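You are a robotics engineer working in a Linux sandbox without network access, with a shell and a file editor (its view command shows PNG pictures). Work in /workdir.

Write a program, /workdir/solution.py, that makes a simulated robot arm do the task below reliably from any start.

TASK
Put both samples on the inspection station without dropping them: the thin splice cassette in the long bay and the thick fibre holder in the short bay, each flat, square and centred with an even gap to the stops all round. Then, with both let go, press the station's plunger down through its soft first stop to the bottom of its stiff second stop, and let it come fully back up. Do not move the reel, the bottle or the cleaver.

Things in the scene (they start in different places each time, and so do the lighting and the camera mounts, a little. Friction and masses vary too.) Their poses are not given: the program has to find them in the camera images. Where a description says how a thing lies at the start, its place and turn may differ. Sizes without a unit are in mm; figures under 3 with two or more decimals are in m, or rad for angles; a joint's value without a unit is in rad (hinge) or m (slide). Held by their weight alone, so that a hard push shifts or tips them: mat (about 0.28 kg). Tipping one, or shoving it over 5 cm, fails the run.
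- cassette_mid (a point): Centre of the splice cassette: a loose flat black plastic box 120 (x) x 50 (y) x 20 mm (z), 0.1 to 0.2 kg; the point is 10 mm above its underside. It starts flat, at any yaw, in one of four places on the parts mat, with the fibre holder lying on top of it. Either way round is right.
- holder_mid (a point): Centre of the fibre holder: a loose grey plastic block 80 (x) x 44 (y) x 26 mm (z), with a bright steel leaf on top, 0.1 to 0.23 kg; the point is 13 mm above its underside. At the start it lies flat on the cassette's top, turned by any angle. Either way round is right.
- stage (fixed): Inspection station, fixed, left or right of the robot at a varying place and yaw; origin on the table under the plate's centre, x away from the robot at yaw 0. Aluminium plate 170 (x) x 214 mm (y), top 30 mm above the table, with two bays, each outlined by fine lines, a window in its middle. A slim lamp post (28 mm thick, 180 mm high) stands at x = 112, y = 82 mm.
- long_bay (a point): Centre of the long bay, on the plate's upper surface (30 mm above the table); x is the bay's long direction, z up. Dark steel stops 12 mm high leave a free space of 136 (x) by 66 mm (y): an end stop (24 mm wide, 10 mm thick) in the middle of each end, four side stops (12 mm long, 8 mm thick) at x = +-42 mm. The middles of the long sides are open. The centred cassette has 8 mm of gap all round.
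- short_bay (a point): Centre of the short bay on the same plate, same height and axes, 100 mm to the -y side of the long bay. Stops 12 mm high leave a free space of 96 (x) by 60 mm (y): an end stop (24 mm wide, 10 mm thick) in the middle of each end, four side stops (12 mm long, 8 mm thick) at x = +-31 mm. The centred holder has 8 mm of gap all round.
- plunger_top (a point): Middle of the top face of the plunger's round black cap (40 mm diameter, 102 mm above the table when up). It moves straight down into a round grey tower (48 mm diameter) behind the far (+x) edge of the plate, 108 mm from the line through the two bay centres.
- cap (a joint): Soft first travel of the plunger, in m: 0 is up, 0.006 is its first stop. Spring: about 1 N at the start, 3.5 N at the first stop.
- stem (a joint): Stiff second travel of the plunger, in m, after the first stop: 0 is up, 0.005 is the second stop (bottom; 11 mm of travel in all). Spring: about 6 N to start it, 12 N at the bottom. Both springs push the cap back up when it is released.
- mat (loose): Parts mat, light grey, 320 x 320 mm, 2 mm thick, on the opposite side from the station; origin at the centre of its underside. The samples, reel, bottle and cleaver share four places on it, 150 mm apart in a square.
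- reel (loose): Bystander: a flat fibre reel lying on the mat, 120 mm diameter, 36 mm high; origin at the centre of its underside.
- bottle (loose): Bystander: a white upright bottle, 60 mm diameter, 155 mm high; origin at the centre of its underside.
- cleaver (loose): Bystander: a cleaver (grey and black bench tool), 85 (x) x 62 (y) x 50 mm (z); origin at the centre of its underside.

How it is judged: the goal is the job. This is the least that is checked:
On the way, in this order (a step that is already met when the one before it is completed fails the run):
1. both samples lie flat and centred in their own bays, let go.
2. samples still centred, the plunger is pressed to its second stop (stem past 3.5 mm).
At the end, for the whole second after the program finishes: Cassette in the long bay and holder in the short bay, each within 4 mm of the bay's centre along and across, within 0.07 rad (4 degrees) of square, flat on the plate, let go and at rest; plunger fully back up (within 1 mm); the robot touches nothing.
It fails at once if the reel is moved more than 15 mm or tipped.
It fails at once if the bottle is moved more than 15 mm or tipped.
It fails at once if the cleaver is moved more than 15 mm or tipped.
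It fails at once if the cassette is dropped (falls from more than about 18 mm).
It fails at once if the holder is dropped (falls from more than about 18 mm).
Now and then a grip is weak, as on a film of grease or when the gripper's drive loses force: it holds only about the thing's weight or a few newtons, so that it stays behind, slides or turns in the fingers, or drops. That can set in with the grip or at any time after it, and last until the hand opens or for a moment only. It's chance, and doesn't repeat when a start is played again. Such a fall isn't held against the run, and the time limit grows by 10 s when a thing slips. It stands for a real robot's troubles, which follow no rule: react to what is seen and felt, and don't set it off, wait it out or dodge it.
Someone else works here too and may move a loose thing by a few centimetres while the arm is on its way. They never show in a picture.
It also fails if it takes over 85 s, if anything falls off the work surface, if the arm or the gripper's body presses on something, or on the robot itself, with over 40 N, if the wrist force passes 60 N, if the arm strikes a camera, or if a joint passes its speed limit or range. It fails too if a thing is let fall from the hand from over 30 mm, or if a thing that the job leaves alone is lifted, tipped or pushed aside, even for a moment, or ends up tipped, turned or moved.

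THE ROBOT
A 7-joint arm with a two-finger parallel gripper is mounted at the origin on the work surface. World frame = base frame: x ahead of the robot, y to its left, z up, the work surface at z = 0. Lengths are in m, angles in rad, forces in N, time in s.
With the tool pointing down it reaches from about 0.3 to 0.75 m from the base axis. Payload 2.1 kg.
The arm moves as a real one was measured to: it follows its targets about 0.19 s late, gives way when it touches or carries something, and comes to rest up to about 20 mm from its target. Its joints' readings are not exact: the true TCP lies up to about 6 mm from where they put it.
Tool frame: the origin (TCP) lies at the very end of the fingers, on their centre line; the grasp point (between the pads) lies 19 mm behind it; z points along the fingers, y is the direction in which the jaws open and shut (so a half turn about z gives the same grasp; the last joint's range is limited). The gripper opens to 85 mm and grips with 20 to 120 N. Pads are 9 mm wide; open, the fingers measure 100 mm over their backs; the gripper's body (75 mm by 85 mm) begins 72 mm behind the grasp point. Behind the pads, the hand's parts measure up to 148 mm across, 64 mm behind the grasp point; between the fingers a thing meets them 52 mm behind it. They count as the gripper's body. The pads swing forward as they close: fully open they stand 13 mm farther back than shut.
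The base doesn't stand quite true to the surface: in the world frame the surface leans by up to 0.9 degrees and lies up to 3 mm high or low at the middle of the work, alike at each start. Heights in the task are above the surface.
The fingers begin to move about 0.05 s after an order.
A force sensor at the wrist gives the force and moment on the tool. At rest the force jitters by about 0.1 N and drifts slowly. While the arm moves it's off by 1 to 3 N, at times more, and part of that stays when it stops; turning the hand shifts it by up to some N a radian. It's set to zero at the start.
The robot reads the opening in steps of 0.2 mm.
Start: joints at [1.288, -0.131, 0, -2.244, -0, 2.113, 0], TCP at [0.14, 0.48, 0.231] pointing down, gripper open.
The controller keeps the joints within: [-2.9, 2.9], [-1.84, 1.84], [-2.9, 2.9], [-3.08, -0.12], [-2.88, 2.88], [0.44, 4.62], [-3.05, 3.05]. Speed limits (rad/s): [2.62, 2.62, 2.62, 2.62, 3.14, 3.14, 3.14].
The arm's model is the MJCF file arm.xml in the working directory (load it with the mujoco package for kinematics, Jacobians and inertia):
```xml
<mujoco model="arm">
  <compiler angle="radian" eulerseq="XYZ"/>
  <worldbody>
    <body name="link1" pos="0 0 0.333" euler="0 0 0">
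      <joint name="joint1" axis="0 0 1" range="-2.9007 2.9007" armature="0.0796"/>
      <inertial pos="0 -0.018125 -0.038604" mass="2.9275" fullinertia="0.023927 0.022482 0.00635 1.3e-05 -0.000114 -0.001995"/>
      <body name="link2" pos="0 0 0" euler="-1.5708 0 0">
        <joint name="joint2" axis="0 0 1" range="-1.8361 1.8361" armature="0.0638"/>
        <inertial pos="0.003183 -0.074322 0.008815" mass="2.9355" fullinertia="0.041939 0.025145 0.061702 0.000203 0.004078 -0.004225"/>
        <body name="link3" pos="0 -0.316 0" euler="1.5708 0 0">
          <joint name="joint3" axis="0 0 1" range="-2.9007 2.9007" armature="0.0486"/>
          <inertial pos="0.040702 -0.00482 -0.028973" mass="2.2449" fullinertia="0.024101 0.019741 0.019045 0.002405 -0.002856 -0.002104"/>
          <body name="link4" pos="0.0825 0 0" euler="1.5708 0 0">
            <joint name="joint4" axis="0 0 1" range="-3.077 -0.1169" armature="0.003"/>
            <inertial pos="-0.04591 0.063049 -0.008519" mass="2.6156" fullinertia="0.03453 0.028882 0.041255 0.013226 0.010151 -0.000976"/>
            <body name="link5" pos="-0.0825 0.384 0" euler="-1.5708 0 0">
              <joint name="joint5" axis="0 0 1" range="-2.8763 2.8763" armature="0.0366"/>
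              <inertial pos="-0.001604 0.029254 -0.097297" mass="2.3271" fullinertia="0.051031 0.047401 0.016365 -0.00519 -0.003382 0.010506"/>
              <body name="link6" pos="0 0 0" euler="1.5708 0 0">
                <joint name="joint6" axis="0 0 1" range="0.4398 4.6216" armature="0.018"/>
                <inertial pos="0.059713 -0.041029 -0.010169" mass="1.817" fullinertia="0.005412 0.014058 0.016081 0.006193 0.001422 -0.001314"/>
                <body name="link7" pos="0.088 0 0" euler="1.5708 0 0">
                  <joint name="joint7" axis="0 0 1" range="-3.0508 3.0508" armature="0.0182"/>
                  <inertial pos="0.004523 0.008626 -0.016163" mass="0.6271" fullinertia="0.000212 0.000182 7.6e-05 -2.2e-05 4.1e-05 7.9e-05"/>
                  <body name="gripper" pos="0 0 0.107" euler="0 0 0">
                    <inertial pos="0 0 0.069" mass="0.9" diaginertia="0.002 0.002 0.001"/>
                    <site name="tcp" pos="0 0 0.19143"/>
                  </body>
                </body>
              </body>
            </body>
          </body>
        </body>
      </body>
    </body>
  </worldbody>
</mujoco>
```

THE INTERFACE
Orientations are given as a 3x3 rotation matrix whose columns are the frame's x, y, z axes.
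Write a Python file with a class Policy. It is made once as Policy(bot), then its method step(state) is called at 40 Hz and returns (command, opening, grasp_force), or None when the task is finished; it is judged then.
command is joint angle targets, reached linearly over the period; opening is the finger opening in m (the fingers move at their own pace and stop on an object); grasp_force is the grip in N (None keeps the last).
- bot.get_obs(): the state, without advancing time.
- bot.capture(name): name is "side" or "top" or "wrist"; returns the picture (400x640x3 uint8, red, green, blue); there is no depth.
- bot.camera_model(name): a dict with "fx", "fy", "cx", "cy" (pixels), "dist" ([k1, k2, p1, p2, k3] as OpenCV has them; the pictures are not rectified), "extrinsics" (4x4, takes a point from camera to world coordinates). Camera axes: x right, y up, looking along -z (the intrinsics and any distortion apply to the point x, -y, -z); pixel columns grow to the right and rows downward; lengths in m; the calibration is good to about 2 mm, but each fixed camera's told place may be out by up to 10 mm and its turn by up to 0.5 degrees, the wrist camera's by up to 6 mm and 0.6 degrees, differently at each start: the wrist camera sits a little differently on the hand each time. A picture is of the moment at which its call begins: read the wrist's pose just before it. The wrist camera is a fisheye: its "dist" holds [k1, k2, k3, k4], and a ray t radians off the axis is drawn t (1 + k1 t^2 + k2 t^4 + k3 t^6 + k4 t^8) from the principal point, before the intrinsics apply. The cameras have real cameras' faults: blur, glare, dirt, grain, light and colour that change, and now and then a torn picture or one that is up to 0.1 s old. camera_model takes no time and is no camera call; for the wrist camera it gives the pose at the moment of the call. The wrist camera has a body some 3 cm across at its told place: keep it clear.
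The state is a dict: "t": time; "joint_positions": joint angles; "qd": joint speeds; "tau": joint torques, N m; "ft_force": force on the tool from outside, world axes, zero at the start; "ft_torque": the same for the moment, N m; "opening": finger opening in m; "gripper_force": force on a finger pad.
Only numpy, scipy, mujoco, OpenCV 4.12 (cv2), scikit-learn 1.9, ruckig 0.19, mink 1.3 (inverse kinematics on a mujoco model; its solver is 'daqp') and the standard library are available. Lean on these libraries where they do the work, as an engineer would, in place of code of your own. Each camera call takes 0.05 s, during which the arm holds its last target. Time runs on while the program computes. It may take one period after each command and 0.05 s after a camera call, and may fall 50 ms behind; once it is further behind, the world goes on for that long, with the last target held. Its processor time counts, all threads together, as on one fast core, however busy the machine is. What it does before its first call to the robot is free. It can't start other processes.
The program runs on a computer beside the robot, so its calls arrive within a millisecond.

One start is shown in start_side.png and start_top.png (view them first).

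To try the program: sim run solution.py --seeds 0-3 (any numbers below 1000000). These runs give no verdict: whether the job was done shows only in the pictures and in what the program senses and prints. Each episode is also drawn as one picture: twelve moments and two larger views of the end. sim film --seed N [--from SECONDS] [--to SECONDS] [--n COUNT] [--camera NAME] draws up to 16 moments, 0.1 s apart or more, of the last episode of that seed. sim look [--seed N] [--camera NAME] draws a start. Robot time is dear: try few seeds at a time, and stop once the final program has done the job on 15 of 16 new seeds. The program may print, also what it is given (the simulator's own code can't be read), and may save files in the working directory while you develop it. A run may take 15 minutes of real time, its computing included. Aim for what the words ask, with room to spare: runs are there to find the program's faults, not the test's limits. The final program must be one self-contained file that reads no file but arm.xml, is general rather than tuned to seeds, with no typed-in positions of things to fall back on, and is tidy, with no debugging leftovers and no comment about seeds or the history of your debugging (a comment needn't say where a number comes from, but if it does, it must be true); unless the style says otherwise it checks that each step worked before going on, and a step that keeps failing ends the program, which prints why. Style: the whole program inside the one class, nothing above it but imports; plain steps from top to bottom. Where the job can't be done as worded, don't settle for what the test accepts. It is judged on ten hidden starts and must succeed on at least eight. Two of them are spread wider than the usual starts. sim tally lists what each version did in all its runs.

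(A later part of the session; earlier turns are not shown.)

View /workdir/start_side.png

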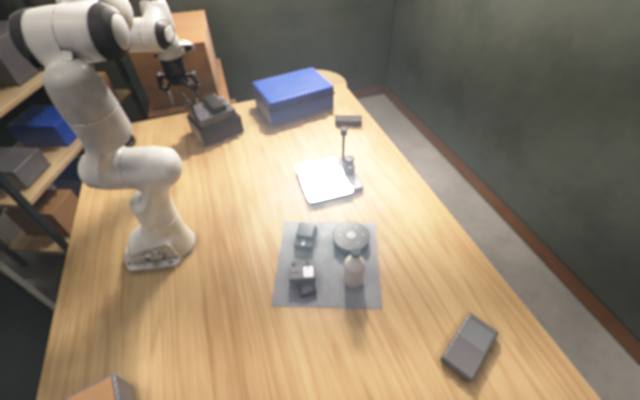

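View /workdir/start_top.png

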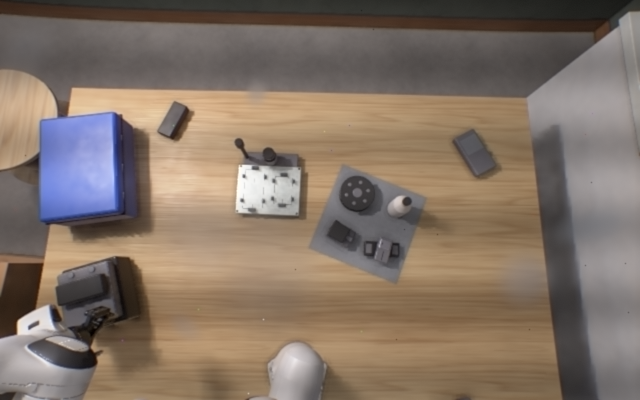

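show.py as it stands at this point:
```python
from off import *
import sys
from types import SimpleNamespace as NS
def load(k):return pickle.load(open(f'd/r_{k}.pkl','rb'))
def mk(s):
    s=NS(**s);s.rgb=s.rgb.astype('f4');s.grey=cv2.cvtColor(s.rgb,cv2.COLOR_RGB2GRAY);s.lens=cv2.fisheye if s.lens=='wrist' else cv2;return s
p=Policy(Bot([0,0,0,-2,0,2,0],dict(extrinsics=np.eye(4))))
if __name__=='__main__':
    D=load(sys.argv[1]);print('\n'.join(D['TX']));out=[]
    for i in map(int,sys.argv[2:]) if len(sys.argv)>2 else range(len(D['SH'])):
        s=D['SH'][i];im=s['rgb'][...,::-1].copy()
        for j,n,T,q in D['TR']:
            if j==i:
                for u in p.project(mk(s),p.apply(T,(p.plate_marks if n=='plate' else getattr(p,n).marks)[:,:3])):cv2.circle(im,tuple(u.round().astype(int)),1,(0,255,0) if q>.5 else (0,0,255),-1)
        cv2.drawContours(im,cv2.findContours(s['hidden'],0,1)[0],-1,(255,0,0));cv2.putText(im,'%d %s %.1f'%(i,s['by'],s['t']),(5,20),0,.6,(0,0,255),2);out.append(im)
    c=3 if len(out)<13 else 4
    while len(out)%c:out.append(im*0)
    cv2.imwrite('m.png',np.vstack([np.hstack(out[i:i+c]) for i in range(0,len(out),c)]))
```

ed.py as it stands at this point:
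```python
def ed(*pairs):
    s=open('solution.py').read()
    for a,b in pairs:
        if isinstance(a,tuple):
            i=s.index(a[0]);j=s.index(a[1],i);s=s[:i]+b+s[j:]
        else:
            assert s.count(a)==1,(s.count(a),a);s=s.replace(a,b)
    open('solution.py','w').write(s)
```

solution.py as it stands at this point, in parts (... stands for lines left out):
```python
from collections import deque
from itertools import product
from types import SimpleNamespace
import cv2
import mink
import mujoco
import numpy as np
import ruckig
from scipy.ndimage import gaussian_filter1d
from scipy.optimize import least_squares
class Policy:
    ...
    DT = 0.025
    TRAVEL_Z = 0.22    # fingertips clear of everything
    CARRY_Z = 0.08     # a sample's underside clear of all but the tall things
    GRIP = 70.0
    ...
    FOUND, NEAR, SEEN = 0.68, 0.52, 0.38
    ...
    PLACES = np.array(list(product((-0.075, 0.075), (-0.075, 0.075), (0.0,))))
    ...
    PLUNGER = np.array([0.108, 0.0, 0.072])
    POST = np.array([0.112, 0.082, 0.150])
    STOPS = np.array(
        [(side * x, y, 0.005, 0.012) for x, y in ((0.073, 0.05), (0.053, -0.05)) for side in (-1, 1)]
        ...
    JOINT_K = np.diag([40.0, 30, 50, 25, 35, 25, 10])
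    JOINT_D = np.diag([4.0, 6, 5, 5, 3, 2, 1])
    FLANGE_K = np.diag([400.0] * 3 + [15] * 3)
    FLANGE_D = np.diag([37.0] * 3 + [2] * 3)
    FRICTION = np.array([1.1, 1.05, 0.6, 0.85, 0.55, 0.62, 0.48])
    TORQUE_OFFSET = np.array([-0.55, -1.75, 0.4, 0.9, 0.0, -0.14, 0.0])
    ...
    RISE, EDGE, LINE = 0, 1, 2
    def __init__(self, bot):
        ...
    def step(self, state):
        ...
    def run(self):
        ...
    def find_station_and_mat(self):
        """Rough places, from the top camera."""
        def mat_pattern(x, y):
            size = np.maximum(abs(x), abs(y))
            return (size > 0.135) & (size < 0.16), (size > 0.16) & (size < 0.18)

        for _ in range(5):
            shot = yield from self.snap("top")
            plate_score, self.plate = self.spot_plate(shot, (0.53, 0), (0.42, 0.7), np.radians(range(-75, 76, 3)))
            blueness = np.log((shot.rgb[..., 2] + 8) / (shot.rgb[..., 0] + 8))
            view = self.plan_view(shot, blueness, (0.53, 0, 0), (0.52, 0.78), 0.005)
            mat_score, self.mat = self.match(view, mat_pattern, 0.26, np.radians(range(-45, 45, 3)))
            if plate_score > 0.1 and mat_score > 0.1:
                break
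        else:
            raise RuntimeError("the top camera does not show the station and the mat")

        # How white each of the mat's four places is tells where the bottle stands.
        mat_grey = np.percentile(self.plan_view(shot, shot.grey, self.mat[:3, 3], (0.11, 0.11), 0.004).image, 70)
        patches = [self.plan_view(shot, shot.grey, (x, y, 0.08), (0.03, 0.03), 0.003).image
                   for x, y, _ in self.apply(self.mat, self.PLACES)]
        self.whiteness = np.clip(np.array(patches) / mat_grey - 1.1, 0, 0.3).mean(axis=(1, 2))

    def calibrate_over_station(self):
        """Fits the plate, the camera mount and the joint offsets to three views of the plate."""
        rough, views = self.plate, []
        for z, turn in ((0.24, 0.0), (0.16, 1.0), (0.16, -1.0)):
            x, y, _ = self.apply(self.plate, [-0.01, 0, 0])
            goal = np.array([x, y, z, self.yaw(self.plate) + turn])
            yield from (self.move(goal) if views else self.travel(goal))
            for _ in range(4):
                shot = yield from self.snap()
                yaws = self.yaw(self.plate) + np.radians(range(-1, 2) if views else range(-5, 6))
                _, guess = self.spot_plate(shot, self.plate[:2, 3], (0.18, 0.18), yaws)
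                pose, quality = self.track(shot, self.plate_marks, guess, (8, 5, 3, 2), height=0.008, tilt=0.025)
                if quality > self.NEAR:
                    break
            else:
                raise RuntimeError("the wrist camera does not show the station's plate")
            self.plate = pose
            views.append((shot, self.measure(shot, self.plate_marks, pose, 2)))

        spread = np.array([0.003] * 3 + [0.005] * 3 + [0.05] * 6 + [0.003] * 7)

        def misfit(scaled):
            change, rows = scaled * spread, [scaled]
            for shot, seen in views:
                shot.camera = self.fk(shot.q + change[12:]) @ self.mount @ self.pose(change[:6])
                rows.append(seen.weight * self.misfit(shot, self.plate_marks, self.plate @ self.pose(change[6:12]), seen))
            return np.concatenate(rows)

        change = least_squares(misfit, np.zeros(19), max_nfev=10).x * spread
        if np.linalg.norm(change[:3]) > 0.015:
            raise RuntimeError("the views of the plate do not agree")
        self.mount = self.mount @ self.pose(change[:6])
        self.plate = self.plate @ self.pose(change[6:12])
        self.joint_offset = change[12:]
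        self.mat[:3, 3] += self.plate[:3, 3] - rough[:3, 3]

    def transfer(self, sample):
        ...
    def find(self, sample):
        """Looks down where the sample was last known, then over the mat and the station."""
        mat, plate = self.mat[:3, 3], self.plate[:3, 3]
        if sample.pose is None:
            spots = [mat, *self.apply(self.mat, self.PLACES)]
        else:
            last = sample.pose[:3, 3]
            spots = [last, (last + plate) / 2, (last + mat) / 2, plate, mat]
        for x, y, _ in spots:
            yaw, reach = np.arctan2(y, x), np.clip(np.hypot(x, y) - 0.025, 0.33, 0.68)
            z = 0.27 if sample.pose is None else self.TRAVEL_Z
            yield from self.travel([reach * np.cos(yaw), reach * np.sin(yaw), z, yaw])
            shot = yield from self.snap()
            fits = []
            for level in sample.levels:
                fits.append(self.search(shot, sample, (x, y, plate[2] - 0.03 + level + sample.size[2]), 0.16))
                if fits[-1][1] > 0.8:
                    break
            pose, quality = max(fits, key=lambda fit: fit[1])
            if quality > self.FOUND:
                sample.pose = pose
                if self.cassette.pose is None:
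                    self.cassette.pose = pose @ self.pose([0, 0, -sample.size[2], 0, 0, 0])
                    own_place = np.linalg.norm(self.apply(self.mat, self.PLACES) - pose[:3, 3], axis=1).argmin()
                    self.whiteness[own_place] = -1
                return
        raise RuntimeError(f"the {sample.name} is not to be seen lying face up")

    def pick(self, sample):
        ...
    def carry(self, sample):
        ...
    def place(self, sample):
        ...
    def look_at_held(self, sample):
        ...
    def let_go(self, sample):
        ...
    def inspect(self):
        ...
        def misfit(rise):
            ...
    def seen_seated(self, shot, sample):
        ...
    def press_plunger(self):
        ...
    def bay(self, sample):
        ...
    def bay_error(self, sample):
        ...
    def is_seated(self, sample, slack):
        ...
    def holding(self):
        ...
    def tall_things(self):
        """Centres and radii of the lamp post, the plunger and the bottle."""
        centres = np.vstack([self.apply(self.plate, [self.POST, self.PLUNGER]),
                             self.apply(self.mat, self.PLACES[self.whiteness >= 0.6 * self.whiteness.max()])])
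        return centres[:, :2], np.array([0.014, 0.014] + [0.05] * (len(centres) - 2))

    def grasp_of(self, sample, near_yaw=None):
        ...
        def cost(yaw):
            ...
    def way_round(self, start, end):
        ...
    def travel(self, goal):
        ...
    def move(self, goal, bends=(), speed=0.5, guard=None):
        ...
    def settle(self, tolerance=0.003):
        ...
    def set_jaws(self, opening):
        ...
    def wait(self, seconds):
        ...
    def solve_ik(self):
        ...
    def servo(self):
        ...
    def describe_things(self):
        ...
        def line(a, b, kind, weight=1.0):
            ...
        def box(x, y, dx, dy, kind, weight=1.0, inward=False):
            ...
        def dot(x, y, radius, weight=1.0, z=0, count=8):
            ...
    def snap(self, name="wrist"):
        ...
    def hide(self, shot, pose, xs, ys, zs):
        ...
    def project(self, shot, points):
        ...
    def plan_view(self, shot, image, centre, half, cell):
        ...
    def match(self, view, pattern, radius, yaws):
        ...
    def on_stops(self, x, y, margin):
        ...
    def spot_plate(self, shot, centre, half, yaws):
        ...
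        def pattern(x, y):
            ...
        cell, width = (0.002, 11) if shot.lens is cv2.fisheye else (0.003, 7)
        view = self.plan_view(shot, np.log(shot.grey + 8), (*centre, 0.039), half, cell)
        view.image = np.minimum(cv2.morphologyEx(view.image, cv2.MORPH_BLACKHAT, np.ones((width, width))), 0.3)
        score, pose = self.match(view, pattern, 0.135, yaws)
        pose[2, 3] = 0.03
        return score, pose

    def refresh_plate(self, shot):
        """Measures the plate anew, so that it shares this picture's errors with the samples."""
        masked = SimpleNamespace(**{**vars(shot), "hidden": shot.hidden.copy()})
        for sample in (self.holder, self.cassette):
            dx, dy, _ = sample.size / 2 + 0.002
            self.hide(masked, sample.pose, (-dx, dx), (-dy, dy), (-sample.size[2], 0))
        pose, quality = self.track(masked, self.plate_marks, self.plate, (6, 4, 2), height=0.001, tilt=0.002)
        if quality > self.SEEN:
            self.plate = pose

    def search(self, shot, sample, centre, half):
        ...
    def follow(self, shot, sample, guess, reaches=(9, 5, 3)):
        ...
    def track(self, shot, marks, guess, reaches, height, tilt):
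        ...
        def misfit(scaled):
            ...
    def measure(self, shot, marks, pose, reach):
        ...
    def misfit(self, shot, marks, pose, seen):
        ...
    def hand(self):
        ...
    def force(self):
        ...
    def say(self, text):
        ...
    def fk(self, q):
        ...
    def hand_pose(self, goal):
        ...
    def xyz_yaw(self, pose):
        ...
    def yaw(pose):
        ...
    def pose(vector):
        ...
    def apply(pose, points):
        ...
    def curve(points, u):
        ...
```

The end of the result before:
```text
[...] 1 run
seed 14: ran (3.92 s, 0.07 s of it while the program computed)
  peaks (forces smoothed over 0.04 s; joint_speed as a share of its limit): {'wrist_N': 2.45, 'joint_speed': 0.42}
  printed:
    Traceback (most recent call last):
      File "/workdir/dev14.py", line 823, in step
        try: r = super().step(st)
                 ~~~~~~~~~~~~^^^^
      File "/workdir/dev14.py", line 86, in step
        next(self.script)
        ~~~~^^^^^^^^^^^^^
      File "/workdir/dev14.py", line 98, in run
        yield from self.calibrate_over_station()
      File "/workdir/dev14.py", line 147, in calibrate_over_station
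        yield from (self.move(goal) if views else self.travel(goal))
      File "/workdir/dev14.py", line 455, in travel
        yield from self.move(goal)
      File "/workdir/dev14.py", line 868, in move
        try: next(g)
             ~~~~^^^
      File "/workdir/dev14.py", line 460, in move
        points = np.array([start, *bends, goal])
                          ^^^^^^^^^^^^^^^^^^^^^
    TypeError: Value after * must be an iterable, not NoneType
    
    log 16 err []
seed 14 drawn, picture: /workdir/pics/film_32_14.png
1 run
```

```bash
cd /workdir; sed -i 's/bend=None/bend=()/' inj.py; cat > t16.py <<'E'
from show import *
out=[]
for k in [0,1,2,3,4,5,6,7,8,9,10,11,12,14]:
    D=load(k);top,wr=mk(D['SH'][0]),mk(D['SH'][4])
    def sn(n):
        return top
        yield
    p.snap=sn;drive(p.find_station_and_mat());M0=p.mat.copy();M1=M0.copy();M1[:3,3]+=[t[2] for t in D['TR'] if t[1]=='plate'][-1][:3,3]-p.plate[:3,3]
    own=np.linalg.norm(p.apply(M1,p.PLACES)-[t[2] for t in D['TR'] if t[1]=='holder'][0][:3,3],axis=1);F=[]
    for sh,M in((top,M0),(wr,M1)):
        F.append(np.array([np.median(p.plan_view(sh,sh.grey,(x,y,.05),(.033,.033),.002).image) for x,y,_ in p.apply(M,p.PLACES)]));F[-1][own.argmin()]=0
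    print(k,'%.0f'%(own.min()*1e3),p.whiteness,*[f/f.max() for f in F])
    im=wr.rgb[...,::-1].astype('u1').copy()
    for i,u in enumerate(p.project(wr,p.apply(M1,p.PLACES+[0,0,.05]))):cv2.putText(im,str(i),tuple(u.astype(int)+[-6,6]),0,.6,(0,0,255),2)
    u=p.project(wr,p.apply(M1,p.PLACES+[0,0,.157]))[(F[0]*F[1]).argmax()];cv2.circle(im,tuple(u.astype(int)),4,(0,255,0),-1)
    out.append(im[:,120:520])
out.append(out[0]*0);cv2.imwrite('m.png',np.vstack([np.hstack(out[i:i+5]) for i in(0,5,10)]))
E
python t16.py
```

View /workdir/m.png

```text
0 54 [0.   0.   0.04 0.08] [0.62 0.64 1.   0.  ] [0.64 0.65 1.   0.  ]
1 49 [0.   0.16 0.   0.03] [0.34 1.   0.41 0.  ] [0.52 1.   0.57 0.  ]
2 45 [0.   0.   0.   0.09] [0.54 0.58 0.   1.  ] [0.6  0.65 0.   1.  ]
3 49 [0.   0.01 0.01 0.  ] [0.67 1.   0.   0.95] [0.53 1.   0.   0.85]
4 44 [0.   0.06 0.04 0.  ] [0.59 0.   1.   0.66] [0.48 0.   1.   0.5 ]
5 50 [0.01 0.   0.09 0.  ] [0.   0.59 1.   0.52] [0.   0.49 1.   0.39]
6 53 [0.13 0.02 0.   0.  ] [1.   0.   0.39 0.42] [1.   0.   0.43 0.43]
7 45 [0.   0.03 0.22 0.  ] [0.32 0.   1.   0.31] [0.46 0.   1.   0.37]
8 46 [0.   0.03 0.   0.02] [0.57 0.   0.59 1.  ] [0.59 0.   0.63 1.  ]
9 44 [0.   0.   0.18 0.  ] [0.   0.34 1.   0.34] [0.   0.4  1.   0.39]
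10 52 [0.08 0.   0.   0.  ] [1.   0.56 0.65 0.  ] [1.   0.38 0.35 0.  ]
11 48 [0.06 0.   0.01 0.  ] [1.   0.   0.59 0.68] [1.   0.   0.54 0.88]
12 54 [0.01 0.08 0.   0.  ] [1.   0.   0.72 0.9 ] [1.   0.   0.48 0.74]
14 54 [0.   0.07 0.   0.06] [0.62 0.   0.69 1.  ] [0.54 0.   0.57 1.  ]
```

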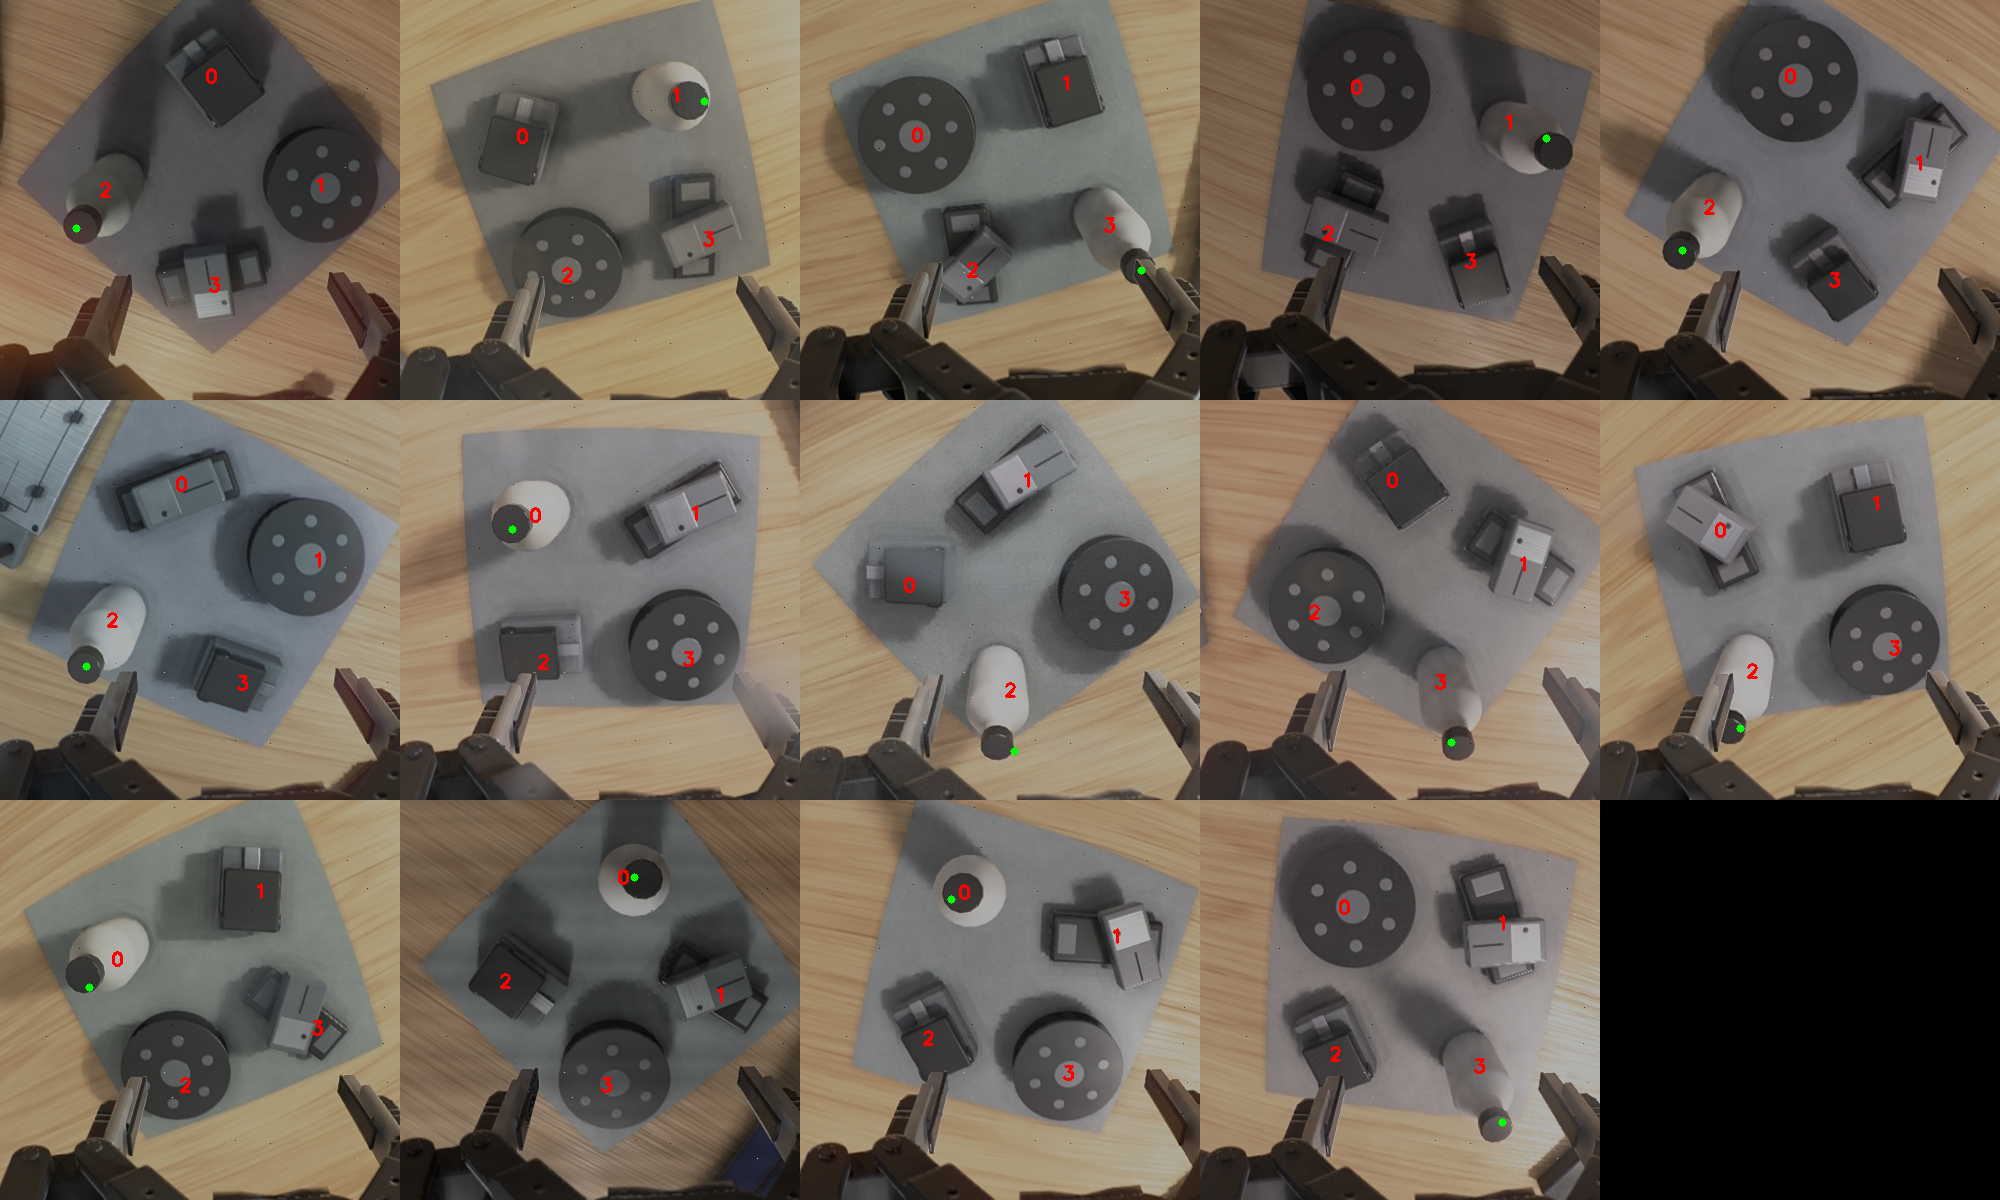

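```bash
cd /workdir; python - <<'E'
from ed import ed
ed((("\n        # How white each","    def calibrate_over"),"        self.whiteness = self.place_brightness(shot)\n\n"),
("            fits = []\n","            if sample.pose is None and look == 0:\n                self.whiteness *= self.place_brightness(shot)\n            fits = []\n"),
("        for x, y, _ in spots:","        for look, (x, y, _) in enumerate(spots):"),
("    def refresh_plate(",'''    def place_brightness(self, shot):
        return np.array([np.percentile(self.plan_view(shot, shot.grey, (x, y, 0.05), (0.033, 0.033), 0.002).image, 60)
                         for x, y, _ in self.apply(self.mat, self.PLACES)])

    def refresh_plate('''),
('"""Centres and radii of the lamp post, the plunger and the bottle."""','"""Centres and radii of the lamp post, the plunger and every place white enough to hold the bottle."""'),
("[0.014, 0.014]","[0.014, 0.024]"))
E
run(){ cat solution.py devtail.py inj.py > dev$1.py; echo "MODE=$2" >> dev$1.py; sim run dev$1.py --seeds $1; }
run 1 "dict(holder='drop')"; run 14 "dict(holder='end')";python show.py 18 | grep -vE "plate" | head -30
```

```text
seed 1: ran (33.44 s, 5.19 s of it while the program computed)
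  peaks (forces smoothed over 0.04 s; joint_speed as a share of its limit): {'wrist_N': 6.85, 'joint_speed': 0.55}
  printed:
    17.7 s: the holder slipped out of the hand
    Stopped at 31.2 s: the holder is not to be seen lying face up
    log 17 err [array([120.1, 463. ,  49.9,   6.9]), array([233.9, 291.6, -26.1,   8.8])]
seed 1 drawn, picture: /workdir/pics/film_33_1.png
1 run
seed 14: ran (82.61 s, 2.01 s of it while the program computed)
  peaks (forces smoothed over 0.04 s; joint_speed as a share of its limit): {'wrist_N': 22.41, 'joint_speed': 0.56}
  printed:
    21.8 s: the holder slipped out of the hand
    40.7 s: the holder does not sit down centred
    81.2 s: done
    log 18 err [array([ 0.3, -0.3, -0. ,  0.2]), array([ 1.3, -0.4, -0. , -0.2])]
seed 14 drawn, picture: /workdir/pics/film_34_14.png
1 run
8.9 #4 find search holder [576.1 240.4  48.9 110.4] tilt [ 0. -0.] q 0.90
11.7 #5 pick search holder [575.7 239.1  49.7 110.6] tilt [ 0. -0.] q 0.84
13.5 #6 pick track holder [575.6 238.8  49.7 110.7] tilt [-0.  0.] q 0.75
13.5 #6 pick track holder [575.4 239.2  50.4 110.6] tilt [ 0. -0.] q 0.79
13.5 #6 pick track holder [574.3 241.1  53.8 110.6] tilt [6.5 1.3] q 0.82
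21.8 SAY the holder slipped out of the hand
25.3 #8 find search holder [ 469.5 -346.4   42.  -158.1] tilt [-0.  0.] q 0.92
27.8 #9 pick search holder [ 466.1 -340.4   54.3 -161.6] tilt [5.6 3.8] q 0.85
29.4 #10 pick track holder [ 468.9 -340.1   54.4 -161.5] tilt [-0. -0.] q 0.49
29.4 #10 pick track holder [ 468.3 -340.4   55.8 -161.7] tilt [0. 0.] q 0.54
29.4 #10 pick track holder [ 462.5 -343.1   63.9 -161.3] tilt [8.6 7.1] q 0.78
32.2 #11 look_at_held track holder [ 471.9 -341.8   87.1 -163.4] tilt [ 0. -0.] q 0.29
32.2 #11 look_at_held track holder [ 470.8 -342.5   89.3 -163.6] tilt [-0. -0.] q 0.30
32.2 #11 look_at_held track holder [ 471.6 -342.2   88.9 -161.8] tilt [ 7.3 10.6] q 0.72
34.7 #12 look_at_held track holder [ 478.2 -342.3   65.7 -163.6] tilt [-0. -0.] q 0.27
34.7 #12 look_at_held track holder [ 473.2 -344.9   72.6 -163.5] tilt [-0. -0.] q 0.27
34.7 #12 look_at_held track holder [ 477.2 -342.8   66.4 -162. ] tilt [ 5.1 13. ] q 0.66
34.7 #12 look_at_held search holder [ 482.9 -340.3   60.1 -162.8] tilt [0. 0.] q 0.66
34.7    seated holder False [ 1.3 -2.7 10.7 -0.2]
38.2 #13 look_at_held track holder [ 477.3 -342.    67.  -163.4] tilt [-0. -0.] q 0.29
38.2 #13 look_at_held track holder [ 472.3 -344.6   73.9 -163.4] tilt [-0. -0.] q 0.28
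38.2 #13 look_at_held track holder [ 476.3 -342.4   67.5 -161.8] tilt [ 7.4 11.5] q 0.70
38.2    seated holder False [ 0.5 -2.2 12.  -0.1]
40.7 #14 look_at_held track holder [ 476.5 -341.6   67.4 -163.6] tilt [-0. -0.] q 0.28
40.7 #14 look_at_held track holder [ 475.1 -342.3   69.7 -163.7] tilt [-0. -0.] q 0.27
40.7 #14 look_at_held track holder [ 476.4 -341.7   68.3 -161.8] tilt [ 7.3 12.3] q 0.64
40.7 #14 look_at_held search holder [ 465.5 -346.3   75.8 -163.2] tilt [-0. -0.] q 0.28
40.7    seated holder False [ 0.8 -1.5 12.8 -0.1]
40.7 SAY the holder does not sit down centred
44.2 #15 find search holder [ 478.6 -342.4   50.1 -161.4] tilt [-0. -0.] q 0.91
```

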